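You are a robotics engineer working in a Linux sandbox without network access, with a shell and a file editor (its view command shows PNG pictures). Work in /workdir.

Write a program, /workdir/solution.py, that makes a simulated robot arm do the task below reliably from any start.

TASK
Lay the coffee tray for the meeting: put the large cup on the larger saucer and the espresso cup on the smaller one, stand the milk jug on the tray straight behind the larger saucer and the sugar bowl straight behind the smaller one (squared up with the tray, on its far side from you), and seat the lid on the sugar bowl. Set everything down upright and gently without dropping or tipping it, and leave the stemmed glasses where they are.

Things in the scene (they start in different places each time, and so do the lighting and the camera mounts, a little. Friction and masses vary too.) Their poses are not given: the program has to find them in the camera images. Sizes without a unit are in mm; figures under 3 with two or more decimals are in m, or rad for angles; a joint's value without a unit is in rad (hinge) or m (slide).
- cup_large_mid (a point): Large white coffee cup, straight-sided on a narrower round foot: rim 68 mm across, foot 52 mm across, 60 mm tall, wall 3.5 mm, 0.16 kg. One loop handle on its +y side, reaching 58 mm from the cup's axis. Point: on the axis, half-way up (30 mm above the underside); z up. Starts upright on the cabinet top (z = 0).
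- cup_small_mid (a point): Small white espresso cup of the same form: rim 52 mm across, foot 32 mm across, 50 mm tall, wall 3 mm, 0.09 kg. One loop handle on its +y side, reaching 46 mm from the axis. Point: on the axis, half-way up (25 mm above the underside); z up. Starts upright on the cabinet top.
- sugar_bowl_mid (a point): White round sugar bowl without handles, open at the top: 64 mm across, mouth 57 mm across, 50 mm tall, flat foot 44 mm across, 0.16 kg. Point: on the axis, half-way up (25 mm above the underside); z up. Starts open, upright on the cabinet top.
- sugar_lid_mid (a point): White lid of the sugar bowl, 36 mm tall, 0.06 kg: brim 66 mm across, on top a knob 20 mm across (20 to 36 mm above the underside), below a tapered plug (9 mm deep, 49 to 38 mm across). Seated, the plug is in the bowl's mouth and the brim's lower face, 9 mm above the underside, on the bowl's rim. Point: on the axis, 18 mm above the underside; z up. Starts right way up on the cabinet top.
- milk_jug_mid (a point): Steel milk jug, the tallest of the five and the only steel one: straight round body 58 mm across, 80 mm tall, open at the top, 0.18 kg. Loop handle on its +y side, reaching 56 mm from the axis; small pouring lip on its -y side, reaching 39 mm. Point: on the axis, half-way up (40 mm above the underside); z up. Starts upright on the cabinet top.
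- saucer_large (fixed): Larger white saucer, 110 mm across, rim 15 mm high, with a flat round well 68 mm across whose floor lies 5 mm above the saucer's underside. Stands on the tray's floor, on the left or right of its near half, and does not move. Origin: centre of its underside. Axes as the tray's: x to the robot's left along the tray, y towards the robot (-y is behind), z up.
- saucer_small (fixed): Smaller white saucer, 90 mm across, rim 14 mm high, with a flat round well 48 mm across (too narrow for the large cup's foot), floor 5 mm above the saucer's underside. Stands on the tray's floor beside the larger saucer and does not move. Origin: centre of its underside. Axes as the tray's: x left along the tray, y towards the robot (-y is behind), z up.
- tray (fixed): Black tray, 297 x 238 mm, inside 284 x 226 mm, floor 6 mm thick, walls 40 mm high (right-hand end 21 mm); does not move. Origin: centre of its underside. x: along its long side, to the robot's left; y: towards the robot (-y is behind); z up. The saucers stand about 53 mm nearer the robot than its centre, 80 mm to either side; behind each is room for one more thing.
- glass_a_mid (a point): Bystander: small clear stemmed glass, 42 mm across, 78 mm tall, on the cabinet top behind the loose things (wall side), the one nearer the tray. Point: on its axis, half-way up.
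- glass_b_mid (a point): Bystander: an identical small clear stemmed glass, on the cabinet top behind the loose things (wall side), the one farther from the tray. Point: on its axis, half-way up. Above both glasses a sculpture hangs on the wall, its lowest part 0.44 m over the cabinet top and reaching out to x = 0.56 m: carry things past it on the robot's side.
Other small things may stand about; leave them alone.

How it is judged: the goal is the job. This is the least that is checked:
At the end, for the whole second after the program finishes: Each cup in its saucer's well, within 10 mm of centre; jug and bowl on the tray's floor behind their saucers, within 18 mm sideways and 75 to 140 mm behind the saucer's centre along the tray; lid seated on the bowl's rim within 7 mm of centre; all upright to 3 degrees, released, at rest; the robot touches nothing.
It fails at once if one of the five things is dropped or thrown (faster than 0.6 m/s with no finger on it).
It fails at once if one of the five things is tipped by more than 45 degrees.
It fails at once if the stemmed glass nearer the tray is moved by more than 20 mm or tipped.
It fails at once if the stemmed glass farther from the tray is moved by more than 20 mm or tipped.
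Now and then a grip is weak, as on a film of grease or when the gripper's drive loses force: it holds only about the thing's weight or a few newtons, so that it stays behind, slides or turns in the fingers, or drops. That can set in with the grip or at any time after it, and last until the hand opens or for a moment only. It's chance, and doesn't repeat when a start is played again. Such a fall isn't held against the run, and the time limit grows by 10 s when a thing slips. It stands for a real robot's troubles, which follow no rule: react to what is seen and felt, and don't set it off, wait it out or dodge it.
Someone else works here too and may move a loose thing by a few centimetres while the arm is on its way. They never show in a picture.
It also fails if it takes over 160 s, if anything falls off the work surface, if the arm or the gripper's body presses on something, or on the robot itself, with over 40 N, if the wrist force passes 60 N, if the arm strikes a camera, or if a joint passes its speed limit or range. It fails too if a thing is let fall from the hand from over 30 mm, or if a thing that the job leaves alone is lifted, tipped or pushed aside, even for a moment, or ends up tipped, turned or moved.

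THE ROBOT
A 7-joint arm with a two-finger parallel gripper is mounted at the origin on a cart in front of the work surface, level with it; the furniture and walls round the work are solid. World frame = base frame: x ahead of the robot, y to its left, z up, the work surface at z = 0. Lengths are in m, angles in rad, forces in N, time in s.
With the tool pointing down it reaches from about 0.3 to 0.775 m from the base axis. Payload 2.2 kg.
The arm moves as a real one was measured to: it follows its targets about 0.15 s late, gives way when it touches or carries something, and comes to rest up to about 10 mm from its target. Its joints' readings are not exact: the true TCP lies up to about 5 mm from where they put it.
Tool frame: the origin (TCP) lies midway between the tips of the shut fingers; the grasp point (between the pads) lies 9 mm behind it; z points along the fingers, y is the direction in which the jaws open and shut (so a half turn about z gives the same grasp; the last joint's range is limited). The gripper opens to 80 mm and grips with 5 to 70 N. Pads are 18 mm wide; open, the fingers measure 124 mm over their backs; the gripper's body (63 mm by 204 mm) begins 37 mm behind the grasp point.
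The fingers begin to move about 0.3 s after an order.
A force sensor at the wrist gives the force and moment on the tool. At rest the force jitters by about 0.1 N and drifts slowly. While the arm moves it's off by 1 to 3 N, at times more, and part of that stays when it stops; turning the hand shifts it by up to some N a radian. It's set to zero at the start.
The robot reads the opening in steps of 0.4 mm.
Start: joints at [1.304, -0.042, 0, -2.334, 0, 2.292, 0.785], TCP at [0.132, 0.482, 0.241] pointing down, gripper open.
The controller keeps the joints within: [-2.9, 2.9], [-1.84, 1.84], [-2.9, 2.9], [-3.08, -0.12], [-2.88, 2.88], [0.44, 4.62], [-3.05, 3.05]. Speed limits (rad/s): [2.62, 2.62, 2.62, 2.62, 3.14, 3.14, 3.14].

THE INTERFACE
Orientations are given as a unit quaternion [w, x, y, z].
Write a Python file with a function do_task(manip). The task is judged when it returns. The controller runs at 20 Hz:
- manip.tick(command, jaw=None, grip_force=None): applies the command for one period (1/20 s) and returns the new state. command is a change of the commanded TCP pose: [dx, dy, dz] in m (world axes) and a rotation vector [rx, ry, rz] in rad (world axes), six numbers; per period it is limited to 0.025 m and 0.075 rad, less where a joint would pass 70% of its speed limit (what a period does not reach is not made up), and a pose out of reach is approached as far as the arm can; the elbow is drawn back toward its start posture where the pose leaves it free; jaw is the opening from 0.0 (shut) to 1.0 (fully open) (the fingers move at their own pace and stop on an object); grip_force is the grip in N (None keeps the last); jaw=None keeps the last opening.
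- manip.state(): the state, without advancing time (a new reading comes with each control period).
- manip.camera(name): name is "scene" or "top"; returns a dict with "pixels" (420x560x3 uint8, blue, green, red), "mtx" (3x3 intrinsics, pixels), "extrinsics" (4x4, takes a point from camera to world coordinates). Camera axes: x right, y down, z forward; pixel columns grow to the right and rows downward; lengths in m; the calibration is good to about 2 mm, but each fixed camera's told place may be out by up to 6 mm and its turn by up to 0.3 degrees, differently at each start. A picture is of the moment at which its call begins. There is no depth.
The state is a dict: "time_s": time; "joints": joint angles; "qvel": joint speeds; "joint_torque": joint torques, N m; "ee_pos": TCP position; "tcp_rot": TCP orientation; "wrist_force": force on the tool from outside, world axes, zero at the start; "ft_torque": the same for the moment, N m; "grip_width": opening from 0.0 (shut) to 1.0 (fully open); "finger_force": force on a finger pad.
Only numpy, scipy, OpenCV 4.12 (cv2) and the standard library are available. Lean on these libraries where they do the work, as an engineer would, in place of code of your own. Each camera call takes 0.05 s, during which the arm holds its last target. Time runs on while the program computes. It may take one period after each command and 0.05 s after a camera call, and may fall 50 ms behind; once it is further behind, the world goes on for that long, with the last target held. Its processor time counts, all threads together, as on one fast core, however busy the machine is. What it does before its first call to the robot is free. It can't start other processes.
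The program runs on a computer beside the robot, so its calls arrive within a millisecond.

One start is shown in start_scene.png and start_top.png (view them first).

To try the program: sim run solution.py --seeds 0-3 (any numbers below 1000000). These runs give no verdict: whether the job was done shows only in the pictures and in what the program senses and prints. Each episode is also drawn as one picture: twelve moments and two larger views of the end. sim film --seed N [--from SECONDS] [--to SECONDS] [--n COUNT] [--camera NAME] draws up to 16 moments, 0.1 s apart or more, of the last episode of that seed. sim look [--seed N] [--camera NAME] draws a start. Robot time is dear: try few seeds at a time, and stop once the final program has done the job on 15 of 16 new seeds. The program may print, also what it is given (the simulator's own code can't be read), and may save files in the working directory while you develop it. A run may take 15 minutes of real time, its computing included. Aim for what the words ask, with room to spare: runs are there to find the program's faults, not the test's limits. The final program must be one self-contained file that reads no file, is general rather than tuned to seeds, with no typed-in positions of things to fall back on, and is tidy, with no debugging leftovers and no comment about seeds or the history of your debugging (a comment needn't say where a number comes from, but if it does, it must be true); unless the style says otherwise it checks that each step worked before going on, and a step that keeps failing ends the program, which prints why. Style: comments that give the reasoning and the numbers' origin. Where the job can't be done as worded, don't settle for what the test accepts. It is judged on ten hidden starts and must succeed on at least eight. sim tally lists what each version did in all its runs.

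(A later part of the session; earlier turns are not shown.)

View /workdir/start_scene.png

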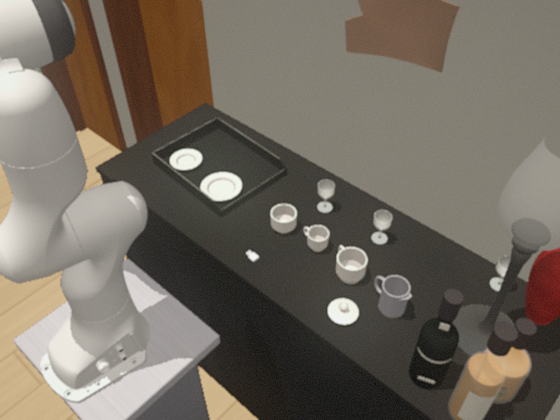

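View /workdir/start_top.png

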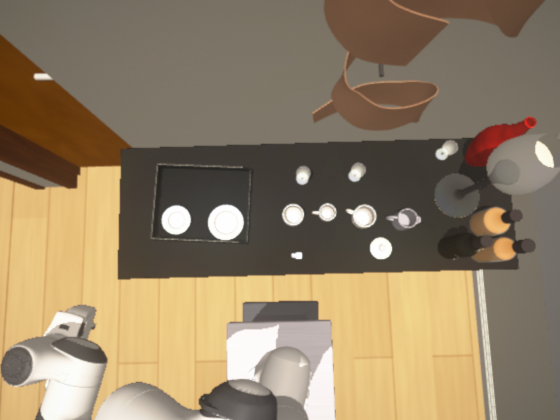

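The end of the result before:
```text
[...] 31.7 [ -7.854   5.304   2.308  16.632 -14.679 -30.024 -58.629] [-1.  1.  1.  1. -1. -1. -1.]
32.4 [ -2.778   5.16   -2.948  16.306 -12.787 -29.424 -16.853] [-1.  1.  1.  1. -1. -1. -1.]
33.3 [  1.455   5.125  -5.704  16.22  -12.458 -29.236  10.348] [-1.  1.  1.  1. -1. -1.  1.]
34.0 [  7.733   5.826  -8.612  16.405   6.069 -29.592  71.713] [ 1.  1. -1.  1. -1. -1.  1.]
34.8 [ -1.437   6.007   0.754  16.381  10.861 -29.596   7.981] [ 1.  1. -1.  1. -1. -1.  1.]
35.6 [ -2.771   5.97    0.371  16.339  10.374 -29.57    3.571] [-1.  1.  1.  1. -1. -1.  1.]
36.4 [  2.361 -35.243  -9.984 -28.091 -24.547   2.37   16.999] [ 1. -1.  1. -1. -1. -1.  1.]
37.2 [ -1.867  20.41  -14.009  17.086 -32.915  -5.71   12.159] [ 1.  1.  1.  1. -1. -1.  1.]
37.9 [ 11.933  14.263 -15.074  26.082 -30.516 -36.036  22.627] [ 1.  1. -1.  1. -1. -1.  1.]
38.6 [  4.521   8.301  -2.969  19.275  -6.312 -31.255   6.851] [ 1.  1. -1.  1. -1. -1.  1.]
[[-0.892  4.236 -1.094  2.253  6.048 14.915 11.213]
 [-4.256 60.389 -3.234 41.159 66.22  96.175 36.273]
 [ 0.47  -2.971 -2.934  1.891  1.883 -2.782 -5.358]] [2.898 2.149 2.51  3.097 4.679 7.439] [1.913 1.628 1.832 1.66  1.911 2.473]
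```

```bash
cd /workdir; cat > dev/exp2.py <<'E'
import numpy as np, pickle
from scipy.spatial.transform import Rotation as R
np.set_printoptions(precision=1,suppress=True,linewidth=170)
DH=[(0,.333,0),(0,0,-1),(0,.316,1),(.0825,0,1),(-.0825,.384,-1),(0,0,1),(.088,0,1)]
def fk(q):
    T=np.eye(4);o=[]
    for (a,d,k),t in zip(DH,q):
        ca,sa=np.cos(k*np.pi/2),np.sin(k*np.pi/2);c,s=np.cos(t),np.sin(t)
        T=T@np.array([[c,-s,0,a],[s*ca,c*ca,-sa,-sa*d],[s*sa,c*sa,ca,ca*d],[0,0,0,1]]);o.append(T)
    return np.array(o)
D=np.array([2,8,2,6,7,24,9])*1e-3
def do_task(manip):
    log=[]; shots=[]
    rot=lambda s:R.from_quat(s['tcp_rot'],scalar_first=True)
    def down(yaw): return R.from_euler('z',yaw)*R.from_matrix([[0,1,0],[1,0,0],[0,0,-1]])
    class A: pass
    a=A();a.s=manip.state();a.ref=np.r_[a.s['ee_pos'],0];m=rot(a.s).as_matrix();a.ref[3]=np.arctan2(m[1,1],m[0,1])
    a.hist=[a.ref]*4;a.h=np.zeros(7);a.b=np.zeros(6);a.cp=a.ref[:3].copy();a.cr=rot(a.s);a.ff=1;a.k=.15;a.l=.003
    def tick(ref,**k):
        s=a.s;F=fk(s['joints']);J=np.vstack([np.cross(F[:,:3,2],s['ee_pos']-F[:,:3,3]).T,F[:,:3,2].T])
        d=ref-a.ref;dq=np.linalg.pinv(J)@np.r_[d[:3],0,0,d[3]]
        a.h+=(D*np.sign(dq)-a.h)*(1-np.exp(-abs(dq)/a.l))
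        ex=a.hist[-4];e=np.r_[ex[:3]-s['ee_pos'],(down(ex[3])*rot(s).inv()).as_rotvec()]
        sp=np.linalg.norm((a.hist[-1]-a.hist[-4])*[1,1,1,.1])/.15
        a.b+=a.k*e/(1+(sp/.06)**2)
        o=a.ff*J@a.h+a.b;p=ref[:3]+o[:3];r=R.from_rotvec(o[3:])*down(ref[3])
        c=np.r_[p-a.cp,(r*a.cr.inv()).as_rotvec()]
        c/=max(1,np.linalg.norm(c[:3])/.024,np.linalg.norm(c[3:])/.07)
        a.s=manip.tick(c,**k);a.cp+=c[:3];a.cr=R.from_rotvec(c[3:])*a.cr;a.ref=ref;a.hist.append(ref);log.append((ref,a.s));return a.s
    def move(p,T,hold=12,**k):
        p=np.array(p,float);p0=a.ref;n=int(T*20);E=[]
        for i in range(1,n+hold+1):
            u=min(1,i/n);u=u**3*(10-15*u+6*u*u); s=tick(p0+u*(p-p0),**k);E.append((s['ee_pos']-p[:3])*1e3)
        E=np.array(E)
        print(round(s['time_s'],1),p*1e3,'maxxy',abs(E[:,:2]).max(0),'e',E[n+4],E[-1],'zmin',E[:,2].min().round(1),(rot(s)*down(p[3]).inv()).as_rotvec()*57.3,a.b*1e3)
    def shot(): shots.append((manip.state(),manip.camera('scene'),manip.camera('top')))
    shot()
    move([.5,.25,.16,-.7],2.2);shot()
    for a.ff,a.k,a.l in ((0,.15,.003),(1,.15,.003),(1,.15,.001),(.7,.25,.002)):
        print(a.ff,a.k,a.l)
        move([.48,-.1,.17,0],1.8);shot()
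        move([.48,-.1,.10,0],1.2)
        move([.48,-.1,.17,0],1.2)
        move([.56,.3,.13,-.6],1.8);shot()
        move([.56,.3,.06,-.6],1.2);shot()
        move([.56,.3,.13,-.6],1.2)
    pickle.dump((log,shots),open('/workdir/data/exp2.pkl','wb'))
E
sim run dev/exp2.py --seeds 2
```

```text
seed 2: ran (53.5 s)
  peaks (forces smoothed over 0.04 s; joint_speed as a share of its limit): {'wrist_N': 1.37, 'joint_speed': 0.46}; upsets: ['cup_large was moved 19 mm at 6.5 s']
  printed:
    2.9 [ 500.  250.  160. -700.] maxxy [368.3 231.7] e [-0.6  0.9 -1.7] [ 0.6  0.4 -0.6] zmin -3.3 [ 0.1  0.2 -0.1] [-0.9  3.3  2.8 12.7 21.5  9.8]
    0 0.15 0.003
    5.4 [ 480. -100.  170.    0.] maxxy [ 24.5 352.6] e [0.9 3.6 1. ] [ 0.9 -0.6 -0.8] zmin -13.1 [-0.   0.1  0.5] [ -1.6  -2.7   3.  -12.8 -23.1  23.2]
    7.3 [ 480. -100.  100.    0.] maxxy [7.1 0.9] e [-0.1 -0.4  2.4] [ 1.2 -0.3 -0.3] zmin -0.3 [-0.  -0.4 -0.2] [ 4.7 -1.3 -2.6 12.8 -7.9  7.6]
    9.1 [ 480. -100.  170.    0.] maxxy [9.5 0.7] e [ 2.   0.1 -2. ] [ 0.4 -0.1 -0.7] zmin -70.8 [-0.   0.2  0. ] [ -7.5  -1.7   5.6 -13.   14.1  -7.1]
    11.5 [ 560.  300.  130. -600.] maxxy [ 80.5 400.2] e [-2.6 -2.4  2.5] [ 0.6  0.6 -0.6] zmin -0.6 [-0.1  0.1 -0.3] [  3.4  -0.6  -1.1 -32.6   6.3  -6. ]
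    13.4 [ 560.  300.   60. -600.] maxxy [4.7 3.5] e [ 0.9 -0.2  1.3] [1.8 0.4 0.6] zmin 0.5 [-0.3 -0.2 -0.2] [  4.5   2.1  -2.5   5.5 -17.5   8.8]
    15.3 [ 560.  300.  130. -600.] maxxy [10.7  5.1] e [ 0.8  0.4 -2.7] [-0.4 -0.3 -0. ] zmin -70.3 [-0.   0.1 -0. ] [-7.  -2.7  5.5 -0.8 19.1 10.3]
    1 0.15 0.003
    17.7 [ 480. -100.  170.    0.] maxxy [ 79.5 399.8] e [-5.2 -0.2 -0.4] [-3.6  1.   0.7] zmin -39.8 [-0.   0.8  0.4] [  4.5   1.3   4.3  12.4 -30.9   0.8]
    19.6 [ 480. -100.  100.    0.] maxxy [3.  1.8] e [ 1.4  0.4 -0.1] [1.8 0.4 0.1] zmin -0.8 [ 0.2 -0.8 -0.2] [ 2.3 -1.4  3.1  6.   6.3 11.1]
    21.4 [ 480. -100.  170.    0.] maxxy [3.6 1.6] e [ 0.9 -0.2  2.3] [-1.7  0.1  0.1] zmin -70.4 [ 0.1  0.7 -0.1] [ -2.4  -2.1  -1.1 -13.1  -4.4  -2.9]
    23.8 [ 560.  300.  130. -600.] maxxy [ 81.7 399.9] e [-0.7 -4.  -2.3] [ 0.8 -0.9  0.5] zmin -5.2 [-0.6 -0.2 -0.1] [ 6.   2.   3.6 -5.1 -7.5 -8.3]
    25.7 [ 560.  300.   60. -600.] maxxy [3.7 1.2] e [2.2 1.2 2.4] [ 1.2  0.6 -0.2] zmin -0.2 [ 0.1 -0.1 -0. ] [-1.   0.4 -1.4  3.6 12.8 14.8]
    27.6 [ 560.  300.  130. -600.] maxxy [1.7 0.8] e [-1.7 -0.8 -1.9] [-1.  -0.6  0.2] zmin -70.6 [-0.2  0.4  0.2] [  0.4   0.4   4.1  10.9 -14.3   4.9]
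    1 0.15 0.001
    30.0 [ 480. -100.  170.    0.] maxxy [ 86.  400.4] e [-1.3  1.3 -1.3] [-1.3  1.6 -0.2] zmin -39.6 [ 0.3 -0.2  0.3] [ 2.1  0.3  6.1  4.8 -8.5 13.9]
    31.9 [ 480. -100.  100.    0.] maxxy [1.1 1.5] e [ 0.9 -0.4  0.7] [ 0.9 -0.1  0.6] zmin 0.5 [-0.  -0.1 -0.2] [ 2.  -0.6  2.5 10.1 -7.5  2.4]
    33.7 [ 480. -100.  170.    0.] maxxy [5.2 1.2] e [0.9 0.3 2.4] [-1.3  0.   0.7] zmin -69.8 [0.1 0.3 0.4] [ -3.3  -2.3  -2.3 -11.8   5.7   1.2]
    36.1 [ 560.  300.  130. -600.] maxxy [ 81.3 399.9] e [-1.1 -3.9 -3. ] [ 0.5 -0.2  0.3] zmin -6.5 [-0.4  0.  -0.2] [  6.    1.7   4.1 -10.6 -12.3  -4.6]
    38.0 [ 560.  300.   60. -600.] maxxy [3.7 1. ] e [2.3 0.7 1.8] [ 1.4  0.7 -0. ] zmin -0.0 [ 0.  -0.3 -0.3] [-1.6  0.2 -1.8  2.4 14.9 10.4]
    39.9 [ 560.  300.  130. -600.] maxxy [2.3 1. ] e [-1.1 -0.5 -1.4] [-0.8 -0.5  0.1] zmin -71.5 [-0.2  0.4  0.2] [ -0.5   0.1   3.6   9.3 -13.    1.7]
    0.7 0.25 0.002
    42.3 [ 480. -100.  170.    0.] maxxy [ 84.2 399.6] e [-0.3  2.4 -1.1] [-0.8  0.4  1.4] zmin -39.7 [ 0.3 -0.1  0.3] [ 1.  -1.6  6.2  3.3  3.2  8.5]
    44.2 [ 480. -100.  100.    0.] maxxy [2.2 1.3] e [ 2.2 -1.1 -0.1] [ 0.3  0.4 -1.7] zmin -1.7 [ 0.2  0.  -0.4] [ -1.    0.6   4.1   8.  -14.1 -14.4]
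    46.0 [ 480. -100.  170.    0.] maxxy [3.5 1.5] e [-3.3  0.5  2.6] [-1.1 -0.3 -0.6] zmin -71.7 [-0.1  0.3 -0.1] [  3.9  -3.7  -4.5 -10.3  12.6  -3.1]
    48.4 [ 560.  300.  130. -600.] maxxy [ 80.3 400.7] e [ 3.  -2.4 -1.3] [1.7 3.1 0.4] zmin -5.2 [-0.4  0.  -0.3] [  2.   -1.4   4.5 -18.6 -12.2   1.6]
    50.3 [ 560.  300.   60. -600.] maxxy [5.4 4.1] e [2.7 1.1 1.2] [ 2.1  1.1 -2.5] zmin -2.5 [ 0.2 -0.3 -0. ] [-1.7  0.1 -0.7 -2.9 24.7 11.2]
    52.2 [ 560.  300.  130. -600.] maxxy [2.7 1.7] e [-2.7 -1.7 -1. ] [-1.9 -1.   0.2] zmin -72.5 [-0.2  0.4  0. ] [  3.    2.2   3.9  19.2 -26.    5.1]
seed 2 drawn, picture: /workdir/pics/film_14_2.png
1 run
```

```bash
cd /workdir; cat > dev/v0.py <<'E'
import pickle,cv2,numpy as np,time,glob
from scipy.optimize import linear_sum_assignment, least_squares
from scipy.spatial.transform import Rotation as R
from scipy import ndimage
np.set_printoptions(precision=2,suppress=True,linewidth=190)
MM=1e-3
PROF={'cl':[(26,0),(34,20),(34,60)],'cs':[(16,0),(26,18),(26,50)],'bowl':[(22,0),(32,12),(32,50)],'lid':[(19,0),(33,9),(33,12),(10,36)],'jug':[(29,0),(29,80)],
'SL':[(36,6),(55,19),(55,21)],'SS':[(26,6),(45,18),(45,20)],'ga':[(20,0),(21,60),(21,78)],'gb':[(20,0),(21,60),(21,78)]}
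class View:
    def __init__(s,cs):
        s.K=cs[0]['mtx'];s.T=cs[0]['extrinsics'];s.g=np.mean([c['pixels'] for c in cs],axis=(0,3),dtype=np.float32);s.bgr=cs[0]['pixels']
    def project(s,P):
        p=(P-s.T[:3,3])@s.T[:3,:3]@s.K.T;return p[...,:2]/p[...,2:]
    def back(s,uv,z):
        d=s.T[:3,:3]@np.linalg.solve(s.K,[*uv,1]);return s.T[:3,3]+d*(z-s.T[2,3])/d[2]
    def at(s,uv):
        uv=uv.astype('f');return cv2.remap(s.g,uv[...,0],uv[...,1],cv2.INTER_CUBIC)
A=np.linspace(0,2*np.pi,48,endpoint=False)
def solid(prof): return np.vstack([np.c_[r*np.cos(A),r*np.sin(A),z+0*A] for r,z in prof])*MM
def outline(v,P,n=64):
    h=cv2.convexHull(v.project(P).astype('f'))[:,0].astype(float);h=np.vstack([h,h[:1]])
    s=np.r_[0,np.cumsum(np.linalg.norm(np.diff(h,axis=0),axis=1))];t=np.linspace(0,s[-1],n,endpoint=False)
    p=np.c_[np.interp(t,s,h[:,0]),np.interp(t,s,h[:,1])];d=np.roll(p,-1,0)-np.roll(p,1,0)
    N=np.c_[d[:,1],-d[:,0]];return p,N/np.linalg.norm(N,axis=1)[:,None]
def edges(v,p,N):
    t=np.arange(-3,3.01,.25);I=v.at(p[:,None]+t[:,None]*N[:,None])
    g=I[:,:-4]-I[:,4:];t=t[2:-2]
    pk=(g[:,1:-1]>=g[:,:-2])&(g[:,1:-1]>g[:,2:])&(g[:,1:-1]>.1*I[:,5:-1]+2)
    k=np.where(pk,abs(t[1:-1]),9).argmin(1)+1;i=np.arange(len(p))
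    a,b,c=g[i,k-1],g[i,k],g[i,k+1]
    return np.where(pk.any(1),t[k]+.125*(a-c)/np.minimum(a-2*b+c,-1e-6),9)
def sight(v,P,reach):
    p,N=outline(v,P)
    r=np.arange(-reach,reach+1);S=np.stack(np.meshgrid(r,r),-1).reshape(-1,1,2)
    i,o=v.at(S+p-1.2*N),v.at(S+p+1.2*N)
    sh=S[np.clip((i-o)/(i+o+20)/.25,0,1).sum(1).argmax(),0].astype(float)
    for sc in (1.2,.7,.5):
        e=edges(v,p+sh,N);w=1/(1+(e/sc)**2)**2
        x=np.linalg.solve((N.T*w)@N+.1*np.eye(2),(N.T*w)@e);sh+=x;e=e-N@x
    return sh,np.exp(-(e/.6)**2).mean(),e,p+sh,N
def blobs(v):
    m=v.g>1.5*np.median(v.g[170:260,130:430])+5
    d=cv2.distanceTransform(ndimage.binary_fill_holes(m).astype('u1'),cv2.DIST_L2,5)
    m2=ndimage.binary_fill_holes(m)
    d=cv2.distanceTransform(m.astype('u1'),cv2.DIST_L2,5)
    lab,n=ndimage.label(~m);sz=np.bincount(lab.ravel());m|=(sz<400)[lab]
    d=cv2.GaussianBlur(cv2.distanceTransform(m.astype('u1'),cv2.DIST_L2,5),(0,0),1)
    pk=np.argwhere((d==cv2.dilate(d,np.ones((13,13))))&(d>4)&(d<22))
    P=[v.back(u[::-1],.03) for u in pk]
    return [p for p in P if .3<p[0]<.68 and -.4<p[1]<.45]
def survey(top,sc,pr=False):
    C=blobs(top);ks=list(PROF);M=np.zeros((len(ks),len(C)));res={}
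    for i,k in enumerate(ks):
        S=solid(PROF[k]);h=PROF[k][-1][1]*MM/2
        for j,c in enumerate(C):
            pos=np.r_[top.back(top.project(c),h)[:2],0];out=[]
            for v,reach in ((top,4),(sc,8)):
                sh,q,*_=sight(v,S+pos,reach);pos=np.r_[v.back(v.project(pos+[0,0,h])+sh,h)[:2],0];out.append((pos,q))
            M[i,j]=out[0][1]+out[1][1];res[i,j]=out
    a,b=linear_sum_assignment(-M)
    if pr: print(M)
    return {ks[i]:res[i,j] for i,j in zip(a,b)},M
if __name__=='__main__':
    D=[]
    for n in range(12):
        d=pickle.load(open(f'data/s{n}.pkl','rb'));top,sc=View(d['top'][:2]),View(d['scene'][:2])
        t=time.process_time();r,M=survey(top,sc,n<2);print(n,M.shape,round(time.process_time()-t,2),' '.join(f"{k}:{o[0][1]:.2f},{o[1][1]:.2f}({(o[0][0]-o[1][0])[0]*1e3:.1f},{(o[0][0]-o[1][0])[1]*1e3:.1f})" for k,o in r.items()))
        D.append((top,sc,r))
    for k in PROF:
        for c in (0,1):
            E=[];
            for d in D:
                _,_,e,p,N=sight(d[c],solid(PROF[k])+d[2][k][c][0],1);a=(np.arctan2(N[:,1],N[:,0])/2/np.pi*16+.5)%16
                E+= [(int(x),y) for x,y in zip(a,e)]
            E=np.array(E);print(k,c,np.array([np.median(E[E[:,0]==b,1]) for b in range(16)]))
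    for k in PROF: P=np.array([d[2][k][0][0] for d in D]);print(k,P.min(0)*1e3,P.max(0)*1e3)
E
OMP_NUM_THREADS=1 python3 dev/v0.py
```

```text
[[0.49 0.51 1.47 0.41 0.75 0.56 0.35 0.53 0.59]
 [0.8  0.59 0.69 1.41 0.69 0.55 0.46 0.39 0.64]
 [0.4  0.4  0.69 0.58 0.66 1.64 0.34 0.62 0.89]
 [0.47 0.38 0.75 0.54 0.81 1.38 0.41 0.41 1.58]
 [0.38 0.39 0.8  0.55 1.45 0.59 0.32 0.51 0.44]
 [0.14 0.25 0.34 0.26 0.33 0.28 1.49 0.61 0.32]
 [0.27 0.26 0.5  0.34 0.33 0.51 0.45 1.49 0.32]
 [1.43 1.41 0.77 0.77 0.6  0.39 0.27 0.31 0.49]
 [1.43 1.41 0.77 0.77 0.6  0.39 0.27 0.31 0.49]]
0 (9, 9) 0.29 cl:0.78,0.69(-6.4,4.2) cs:0.73,0.68(-6.1,3.9) bowl:0.80,0.84(-7.5,5.8) lid:0.93,0.64(-6.5,6.4) jug:0.73,0.72(-8.2,4.8) SL:0.83,0.66(-9.1,3.3) SS:0.87,0.62(-8.6,2.5) ga:0.84,0.59(-7.4,4.0) gb:0.80,0.61(-7.7,4.7)
[[0.52 0.5  0.59 1.39 0.44 0.77 0.34 0.63 0.67]
 [0.68 0.8  0.4  0.7  1.48 0.81 0.33 0.82 0.61]
 [0.39 0.36 0.45 0.79 0.57 1.61 0.39 0.76 0.87]
 [0.39 0.44 0.41 0.73 0.59 1.18 0.38 0.75 1.4 ]
 [0.39 0.39 0.47 0.66 0.44 0.76 0.32 1.5  0.43]
 [0.13 0.2  0.46 0.34 0.21 0.31 1.32 0.26 0.28]
 [0.22 0.35 1.39 0.45 0.36 0.47 0.5  0.43 0.28]
 [1.48 1.47 0.22 0.62 0.78 0.5  0.16 0.52 0.49]
 [1.48 1.47 0.22 0.62 0.78 0.5  0.16 0.52 0.49]]
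1 (9, 9) 0.22 cl:0.75,0.64(5.2,-1.9) cs:0.83,0.65(3.5,-3.1) bowl:0.79,0.82(3.8,-2.1) lid:0.76,0.64(3.9,-0.4) jug:0.78,0.72(2.7,-2.2) SL:0.69,0.62(1.6,-3.9) SS:0.77,0.62(2.3,-4.5) ga:0.87,0.61(3.4,-1.7) gb:0.88,0.59(3.1,-2.0)
2 (9, 9) 0.29 cl:0.74,0.65(7.2,-6.9) cs:0.84,0.67(7.6,-7.2) bowl:0.82,0.79(7.2,-7.4) lid:0.77,0.55(6.7,-6.0) jug:0.69,0.75(6.5,-8.1) SL:0.64,0.57(5.3,-7.9) SS:0.68,0.50(7.2,-8.6) ga:0.88,0.54(7.3,-7.3) gb:0.87,0.61(7.7,-7.6)
3 (9, 9) 0.29 cl:0.76,0.78(0.1,-7.4) cs:0.60,0.64(0.2,-8.3) bowl:0.72,0.85(1.8,-7.7) lid:0.83,0.75(-0.2,-6.2) jug:0.65,0.80(0.1,-6.6) SL:0.72,0.76(0.6,-4.5) SS:0.79,0.67(0.8,-3.7) ga:0.84,0.64(0.6,-7.5) gb:0.85,0.62(0.6,-6.4)
4 (9, 9) 0.28 cl:0.74,0.69(-0.3,-1.5) cs:0.54,0.74(-1.8,-3.9) bowl:0.72,0.85(-4.4,-0.2) lid:0.91,0.75(-2.9,1.1) jug:0.66,0.72(-3.4,-2.2) SL:0.94,0.76(-0.4,-2.3) SS:0.96,0.70(1.2,-3.6) ga:0.90,0.60(-2.3,-2.5) gb:0.89,0.60(-3.7,-2.0)
5 (9, 9) 0.29 cl:0.51,0.76(0.5,-4.3) cs:0.41,0.72(-2.5,-4.7) bowl:0.65,0.85(-3.3,-2.1) lid:0.92,0.75(-3.5,0.3) jug:0.61,0.59(-3.3,-4.1) SL:0.94,0.67(0.4,-1.8) SS:0.93,0.76(-0.3,-1.3) ga:0.87,0.61(-1.5,-2.4) gb:0.84,0.61(-3.3,-2.4)
6 (9, 9) 0.29 cl:0.70,0.71(-2.8,-8.7) cs:0.51,0.65(-2.5,-10.7) bowl:0.75,0.87(-4.3,-9.0) lid:0.95,0.80(-3.7,-7.4) jug:0.66,0.75(-5.1,-9.8) SL:0.94,0.66(-5.5,-8.8) SS:0.95,0.71(-4.6,-8.9) ga:0.87,0.63(-4.3,-9.1) gb:0.87,0.60(-4.1,-9.1)
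7 (9, 9) 0.29 cl:0.62,0.67(6.8,-1.9) cs:0.54,0.66(8.2,-4.8) bowl:0.78,0.73(5.8,-1.3) lid:0.89,0.66(6.2,-0.9) jug:0.74,0.65(5.8,-3.0) SL:0.81,0.68(2.9,-0.6) SS:0.85,0.66(2.4,-0.8) ga:0.83,0.61(7.1,-1.0) gb:0.89,0.60(6.4,-0.6)
8 (9, 9) 0.3 cl:0.78,0.74(-5.9,-5.5) cs:0.75,0.66(-6.0,-5.4) bowl:0.73,0.82(-6.3,-3.8) lid:0.88,0.67(-5.3,-1.9) jug:0.77,0.65(-7.5,-3.6) SL:0.84,0.69(-8.6,-6.6) SS:0.86,0.68(-8.0,-8.1) ga:0.89,0.65(-7.3,-5.0) gb:0.90,0.65(-7.6,-4.0)
9 (9, 8) 0.26 cl:0.80,0.67(-0.2,0.3) cs:0.82,0.62(1.9,0.5) bowl:0.74,0.74(1.0,-0.1) lid:0.81,0.63(-0.4,0.4) SL:0.88,0.62(-0.4,1.1) SS:0.83,0.62(0.2,0.6) ga:0.87,0.62(0.2,0.1) gb:0.87,0.62(0.8,0.5)
10 (9, 8) 0.27 cl:0.59,0.77(-7.5,-4.4) cs:0.83,0.68(-7.3,-3.4) bowl:0.49,0.88(-7.5,-6.0) lid:0.77,0.83(-8.6,-1.9) SL:0.81,0.80(-8.2,-1.5) SS:0.83,0.81(-8.0,-1.8) ga:0.88,0.64(-9.0,-3.8) gb:0.87,0.61(-9.2,-4.0)
11 (9, 9) 0.29 cl:0.53,0.56(7.2,-7.3) cs:0.81,0.62(6.9,-7.2) bowl:0.72,0.70(6.6,-5.8) lid:0.93,0.52(6.3,-3.5) jug:0.72,0.67(5.9,-6.1) SL:0.91,0.55(3.8,-11.0) SS:0.91,0.55(5.8,-8.6) ga:0.84,0.56(5.5,-5.7) gb:0.86,0.54(4.5,-7.2)
cl 0 [ 0.01  0.18  0.28 -0.22 -0.46 -0.49 -0.11 -0.06  0.33  0.37  0.1  -0.06 -0.14 -0.22 -0.17 -0.09]
cl 1 [0.14 0.13 0.3  0.52 0.62 0.55 0.3  0.41 0.08 0.34 0.24 0.28 0.22 0.22 0.22 0.34]
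cs 0 [-0.08  0.19  0.17  0.04 -0.24 -0.25 -0.3  -0.22  0.33  0.2   0.16 -0.03 -0.15 -0.31 -0.35 -0.23]
cs 1 [ 0.17 -0.29  0.29  0.63  0.7   0.72  0.47 -0.02 -0.02  0.35  0.25  0.23  0.13  0.16  0.21  0.31]
bowl 0 [ 0.03  0.17  0.26  0.08 -0.75 -0.07  0.06  0.06 -0.02 -0.16  0.15  0.22  0.01 -0.01 -0.11 -0.09]
bowl 1 [0.3  0.12 0.04 0.19 0.39 0.34 0.16 0.1  0.11 0.34 0.24 0.18 0.15 0.13 0.13 0.27]
lid 0 [0.21 0.21 0.22 0.25 0.18 0.21 0.18 0.22 0.12 0.23 0.16 0.22 0.23 0.18 0.13 0.17]
lid 1 [0.39 0.41 0.34 0.39 0.39 0.41 0.28 0.41 0.49 0.44 0.32 0.36 0.32 0.34 0.34 0.37]
Traceback (most recent call last):
  File "/workdir/dev/v0.py", line 73, in <module>
    _,_,e,p,N=sight(d[c],solid(PROF[k])+d[2][k][c][0],1);a=(np.arctan2(N[:,1],N[:,0])/2/np.pi*16+.5)%16
                                        ~~~~^^^
KeyError: 'jug'
```

```bash
cd /workdir; cat > dev/v1.py <<'E'
from v0 import *
o=[]
for n in (9,10,11,0):
    d=pickle.load(open(f'data/s{n}.pkl','rb'));v=View(d['top'][:2]);m=v.g>1.5*np.median(v.g[170:260,130:430])+5
    print(np.array(blobs(v)).T*1e3)
    o.append(np.vstack([v.g[140:280,280:500],m[140:280,280:500]*255]))
cv2.imwrite('pics/A.png',cv2.resize(np.hstack(o).astype('u1'),None,fx=2,fy=2))
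D=[]
for n in range(9):
    d=pickle.load(open(f'data/s{n}.pkl','rb'));top,sc=View(d['top'][:2]),View(d['scene'][:2]);D.append((sc,survey(top,sc)[0]))
def sco(k,pr):
    q=[]
    for sc,r in D:
        e=sight(sc,solid(pr)+r[k][1][0],1)[2];q.append(np.exp(-((e-.2)/.3)**2).mean())
    return np.mean(q)
for k,(f,r,h) in dict(cl=(26,34,60),cs=(16,26,50),bowl=(22,32,50)).items():
    print(k,sorted([(round(sco(k,[(f,0),(rr,z),(r,h)]),3),z,rr) for z in range(4,30,2) for rr in (r,r-1)])[-4:])
print(sorted([(round(sco('lid',[(19,0),(33,9),(33,z),(10,zz)]),3),z,zz) for z in range(9,18) for zz in (20,36)])[-4:])
for k,r in (('SL',55),('SS',45)): print(sorted([(round(sco(k,[(r,a),(r,b)]),3),a,b) for a in range(14,22) for b in range(a,23)])[-4:])
E
OMP_NUM_THREADS=1 python3 dev/v1.py
```

View /workdir/pics/A.png

```text
[[ 608.2   590.27  468.52  458.23  457.42  436.01  419.2   351.61]
 [-287.77  -95.09 -155.95  -52.25 -277.7   324.52  171.96 -317.05]
 [  30.     30.     30.     30.     30.     30.     30.     30.  ]]
[[ 598.44  585.34  478.02  462.16  465.51  453.15  442.06  352.33]
 [ -82.24 -211.11 -161.94 -282.57  -43.38  191.73  354.5  -328.07]
 [  30.     30.     30.     30.     30.     30.     30.     30.  ]]
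[[ 596.93  598.26  492.34  488.5   484.3   478.34  483.02  477.77  362.27]
 [ -98.75 -284.66  145.1  -163.81  -36.17  307.46 -266.21 -393.   -300.  ]
 [  30.     30.     30.     30.     30.     30.     30.     30.     30.  ]]
[[ 600.82  596.38  472.94  470.73  465.5   457.41  465.05  446.53  354.97]
 [ -49.76 -294.11  -40.82 -159.85 -275.77 -379.31  196.95  354.69 -316.1 ]
 [  30.     30.     30.     30.     30.     30.     30.     30.     30.  ]]
cl [(np.float64(0.6), 20, 34), (np.float64(0.606), 18, 34), (np.float64(0.61), 14, 33), (np.float64(0.627), 16, 33)]
cs [(np.float64(0.524), 20, 25), (np.float64(0.555), 18, 25), (np.float64(0.559), 14, 25), (np.float64(0.59), 16, 25)]
bowl [(np.float64(0.584), 12, 31), (np.float64(0.622), 14, 32), (np.float64(0.701), 10, 31), (np.float64(0.719), 12, 32)]
[(np.float64(0.788), 14, 20), (np.float64(0.788), 14, 36), (np.float64(0.799), 13, 20), (np.float64(0.799), 13, 36)]
[(np.float64(0.675), 14, 18), (np.float64(0.676), 17, 21), (np.float64(0.678), 15, 19), (np.float64(0.683), 18, 22)]
[(np.float64(0.764), 14, 18), (np.float64(0.764), 16, 20), (np.float64(0.767), 17, 21), (np.float64(0.77), 18, 22)]
```

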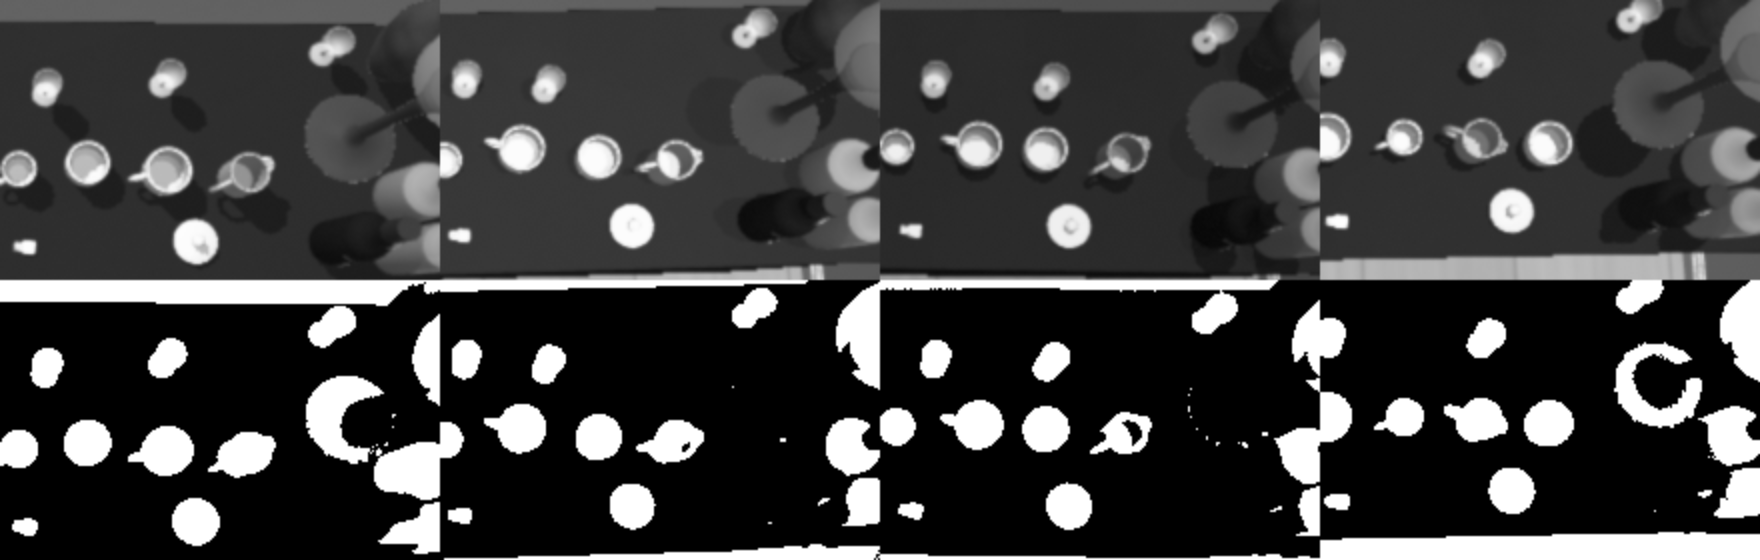

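```bash
cd /workdir; cat > dev/v2.py <<'E'
from v0 import *
import v0
rows=[];tips=[];ims=[]
for n,f in enumerate(('exp1','exp2')):
    log,shots=pickle.load(open(f'data/{f}.pkl','rb'))
    for s,sc,tp in shots[1:]:
        Rm=R.from_quat(s['tcp_rot'],scalar_first=True).as_matrix();v=View([tp]);v.g=255-v.g
        c=s['ee_pos']-Rm[:,2]*.30
        sh,q,e,p,N=sight(v,solid([(35,0)])@Rm.T+c,10)
        print(n,s['ee_pos'],sh,round(q,2),np.median(e).round(2));rows.append((n,v,s['ee_pos'],Rm,v.project(c)+sh))
        yaw=np.arctan2(Rm[1,1],Rm[0,1])
        if -.8<yaw<-.5:
            v=View([sc]);Y,Z=np.meshgrid(np.arange(-.075,.075,.00025),np.arange(-.055,.02,.00025))
            im=v.at(v.project(s['ee_pos']+Y[...,None]*Rm[:,1]+Z[...,None]*Rm[:,2]));im=np.clip(im*1.4,0,255).astype('u1');im[20::40,::6]=255;im[::6,20::40]=255;ims.append(im)
def res(x): return np.hstack([v.project(p-Rm[:,2]*x[0]+np.r_[x[1+2*n:3+2*n],0])-uv for n,v,p,Rm,uv in rows])
r=least_squares(res,[.3,0,0,0,0],loss='soft_l1');print(r.x*1e3,r.fun)
cv2.imwrite('pics/A.png',np.vstack([np.hstack(ims[i:i+2]) for i in (0,2,4)]))
E
OMP_NUM_THREADS=1 python3 dev/v2.py
```

View /workdir/pics/A.png

```text
0 [0.44 0.03 0.12] [-1.19  1.33] 0.38 -0.85
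0 [0.44 0.03 0.12] [-0.11  2.03] 0.29 -0.96
0 [0.38 0.03 0.04] [-1.02  1.01] 0.45 -0.31
0 [0.38 0.03 0.04] [-2.21  3.01] 0.43 -0.33
0 [0.38 0.03 0.04] [-2.5   2.84] 0.43 -0.15
0 [0.38 0.03 0.04] [0.07 2.75] 0.43 -0.18
0 [0.38 0.03 0.02] [0.   2.04] 0.42 -0.18
0 [ 0.47 -0.2   0.13] [-1.13  2.73] 0.4 -0.01
0 [ 0.47 -0.2   0.13] [-1.27  2.43] 0.43 -0.06
0 [ 0.47 -0.2   0.13] [-1.55  2.32] 0.4 -0.03
0 [0.47 0.3  0.13] [-0.94  0.48] 0.42 0.13
1 [0.5  0.25 0.16] [ 0.96 -2.93] 0.4 0.08
1 [ 0.48 -0.1   0.17] [ 1.3  -1.87] 0.41 -0.07
1 [0.56 0.3  0.13] [ 0.5  -3.06] 0.4 0.11
1 [0.56 0.3  0.06] [ 0.59 -2.89] 0.41 0.12
1 [ 0.48 -0.1   0.17] [ 1.4  -1.91] 0.41 -0.03
1 [0.56 0.3  0.13] [ 0.61 -3.08] 0.39 0.11
1 [0.56 0.3  0.06] [ 0.52 -2.68] 0.46 0.04
1 [ 0.48 -0.1   0.17] [ 1.53 -1.95] 0.41 -0.19
1 [0.56 0.3  0.13] [ 0.54 -3.07] 0.39 0.16
1 [0.56 0.3  0.06] [ 0.67 -2.87] 0.45 0.05
1 [ 0.48 -0.1   0.17] [ 1.59 -2.12] 0.42 -0.22
1 [0.56 0.3  0.13] [ 0.82 -2.94] 0.4 0.19
1 [0.56 0.3  0.06] [ 0.65 -2.9 ] 0.45 0.07
[303.17  -5.28   2.5    5.21  -2.63] [-0.02  0.85 -1.08  0.14 -0.1   1.12  1.1  -0.87  1.39 -0.7  -1.17 -0.6  -1.08  0.09  0.35 -0.55  0.51 -0.25  0.77 -0.14 -0.77  1.72 -0.12  0.19 -0.05 -0.91  0.25  0.37  0.13  0.4  -0.15
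 -0.88  0.13  0.4   0.21  0.19 -0.27 -0.82  0.2   0.38  0.06  0.38 -0.32 -0.65 -0.08  0.25  0.08  0.43]
```

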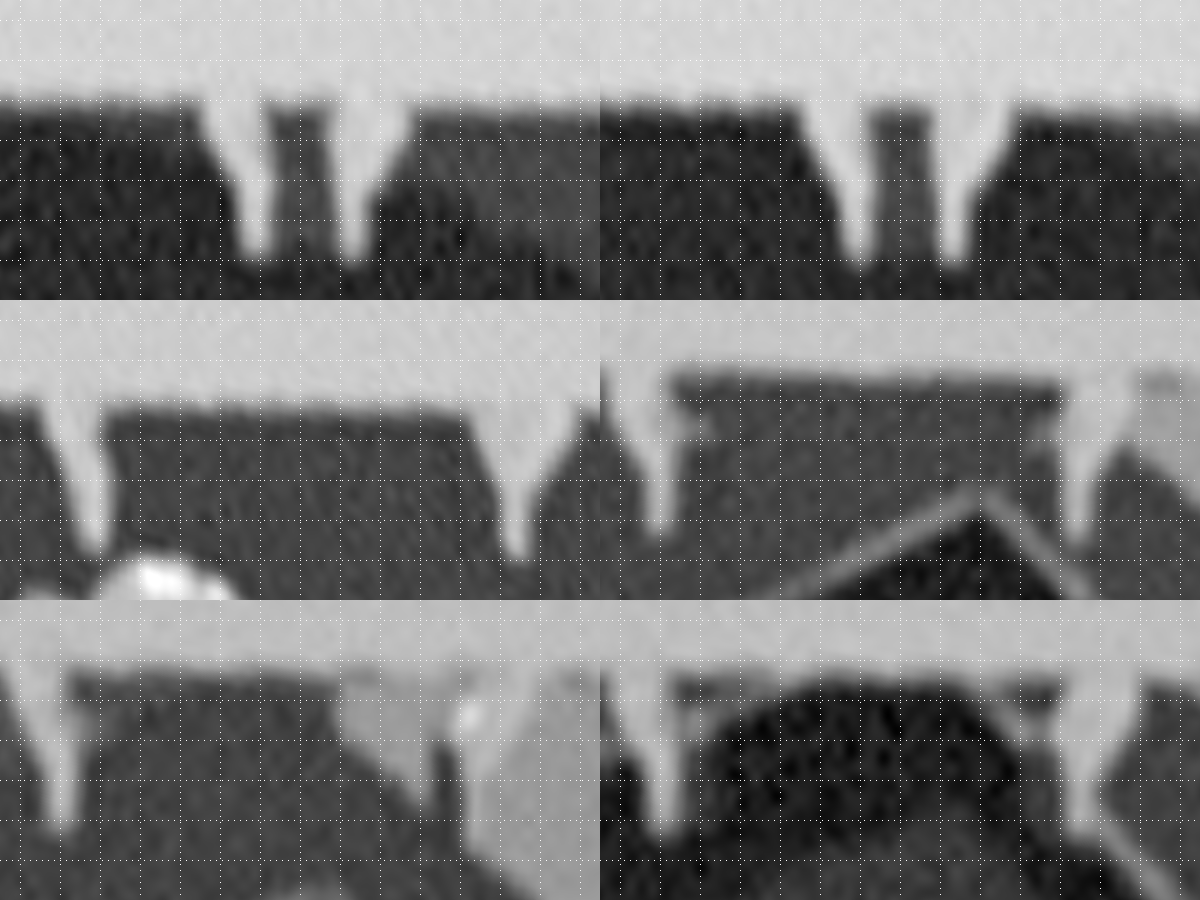

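```bash
cd /workdir; cat > dev/v3.py <<'E'
from v0 import *
rows=[];ims=[]
for n,f in enumerate(('exp1','exp2')):
    log,shots=pickle.load(open(f'data/{f}.pkl','rb'))
    for s,sc,tp in shots[1:]:
        Rm=R.from_quat(s['tcp_rot'],scalar_first=True).as_matrix();v=View([tp]);c=s['ee_pos']-Rm[:,2]*.30
        Y,X=np.meshgrid(-np.arange(-.06,.06,.0004),-np.arange(-.06,.06,.0004))
        ims.append(np.clip(v.at(v.project(c+np.stack([X,Y,0*X],-1))),0,255).astype('u1'))
        v.g=255-v.g;rows.append((n,v,s['ee_pos'],Rm))
cv2.imwrite('pics/A.png',np.vstack([np.hstack([ims[j] for j in i]) for i in ((0,2,3,5),(7,10,12,14))]))
out=[]
for r1 in (34,35,36,37,38,39):
  for r2,dz in ((r1,0),(r1+1,5),(r1+2,5),(r1+1,10),(r1+2,10),(r1+3,10),(r1,10)):
    out.append((np.mean([sight(v,solid([(r1,0),(r2,dz)])@Rm.T+p-Rm[:,2]*.3,5)[1] for n,v,p,Rm in rows]).round(2),r1,r2,dz))
print(sorted(out)[-6:])
_,r1,r2,dz=max(out)
U=[v.project(p-Rm[:,2]*.3)+sight(v,solid([(r1,0),(r2,dz)])@Rm.T+p-Rm[:,2]*.3,5)[0] for n,v,p,Rm in rows]
def res(x): return np.hstack([v.project(p-Rm[:,2]*x[0]+np.r_[x[1+2*n:3+2*n],0])-uv for (n,v,p,Rm),uv in zip(rows,U)])
r=least_squares(res,[.3,0,0,0,0],loss='soft_l1');print(r.x*1e3,r.fun)
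E
OMP_NUM_THREADS=1 python3 dev/v3.py
```

View /workdir/pics/A.png

```text
[(np.float64(0.4), 34, 35, 5), (np.float64(0.4), 34, 35, 10), (np.float64(0.4), 35, 35, 0), (np.float64(0.41), 35, 35, 10), (np.float64(0.43), 34, 34, 10), (np.float64(0.45), 34, 34, 0)]
[298.23  -5.69   2.78   5.52  -1.84] [-0.22 -0.22 -0.34 -0.26 -0.04 -0.18  0.1  -0.3   0.14 -0.17 -0.32  0.08 -0.26 -0.04  0.41 -0.07  0.45  0.14  0.55  0.02 -0.44  1.77 -0.21  0.15 -0.18 -1.13  0.26  0.3   0.06  0.59 -0.07
 -1.19  0.2   0.38  0.11  0.37  0.3  -1.45  0.23  0.47  0.02  0.48 -0.77 -0.86 -0.07  0.32  0.06  0.63]
```

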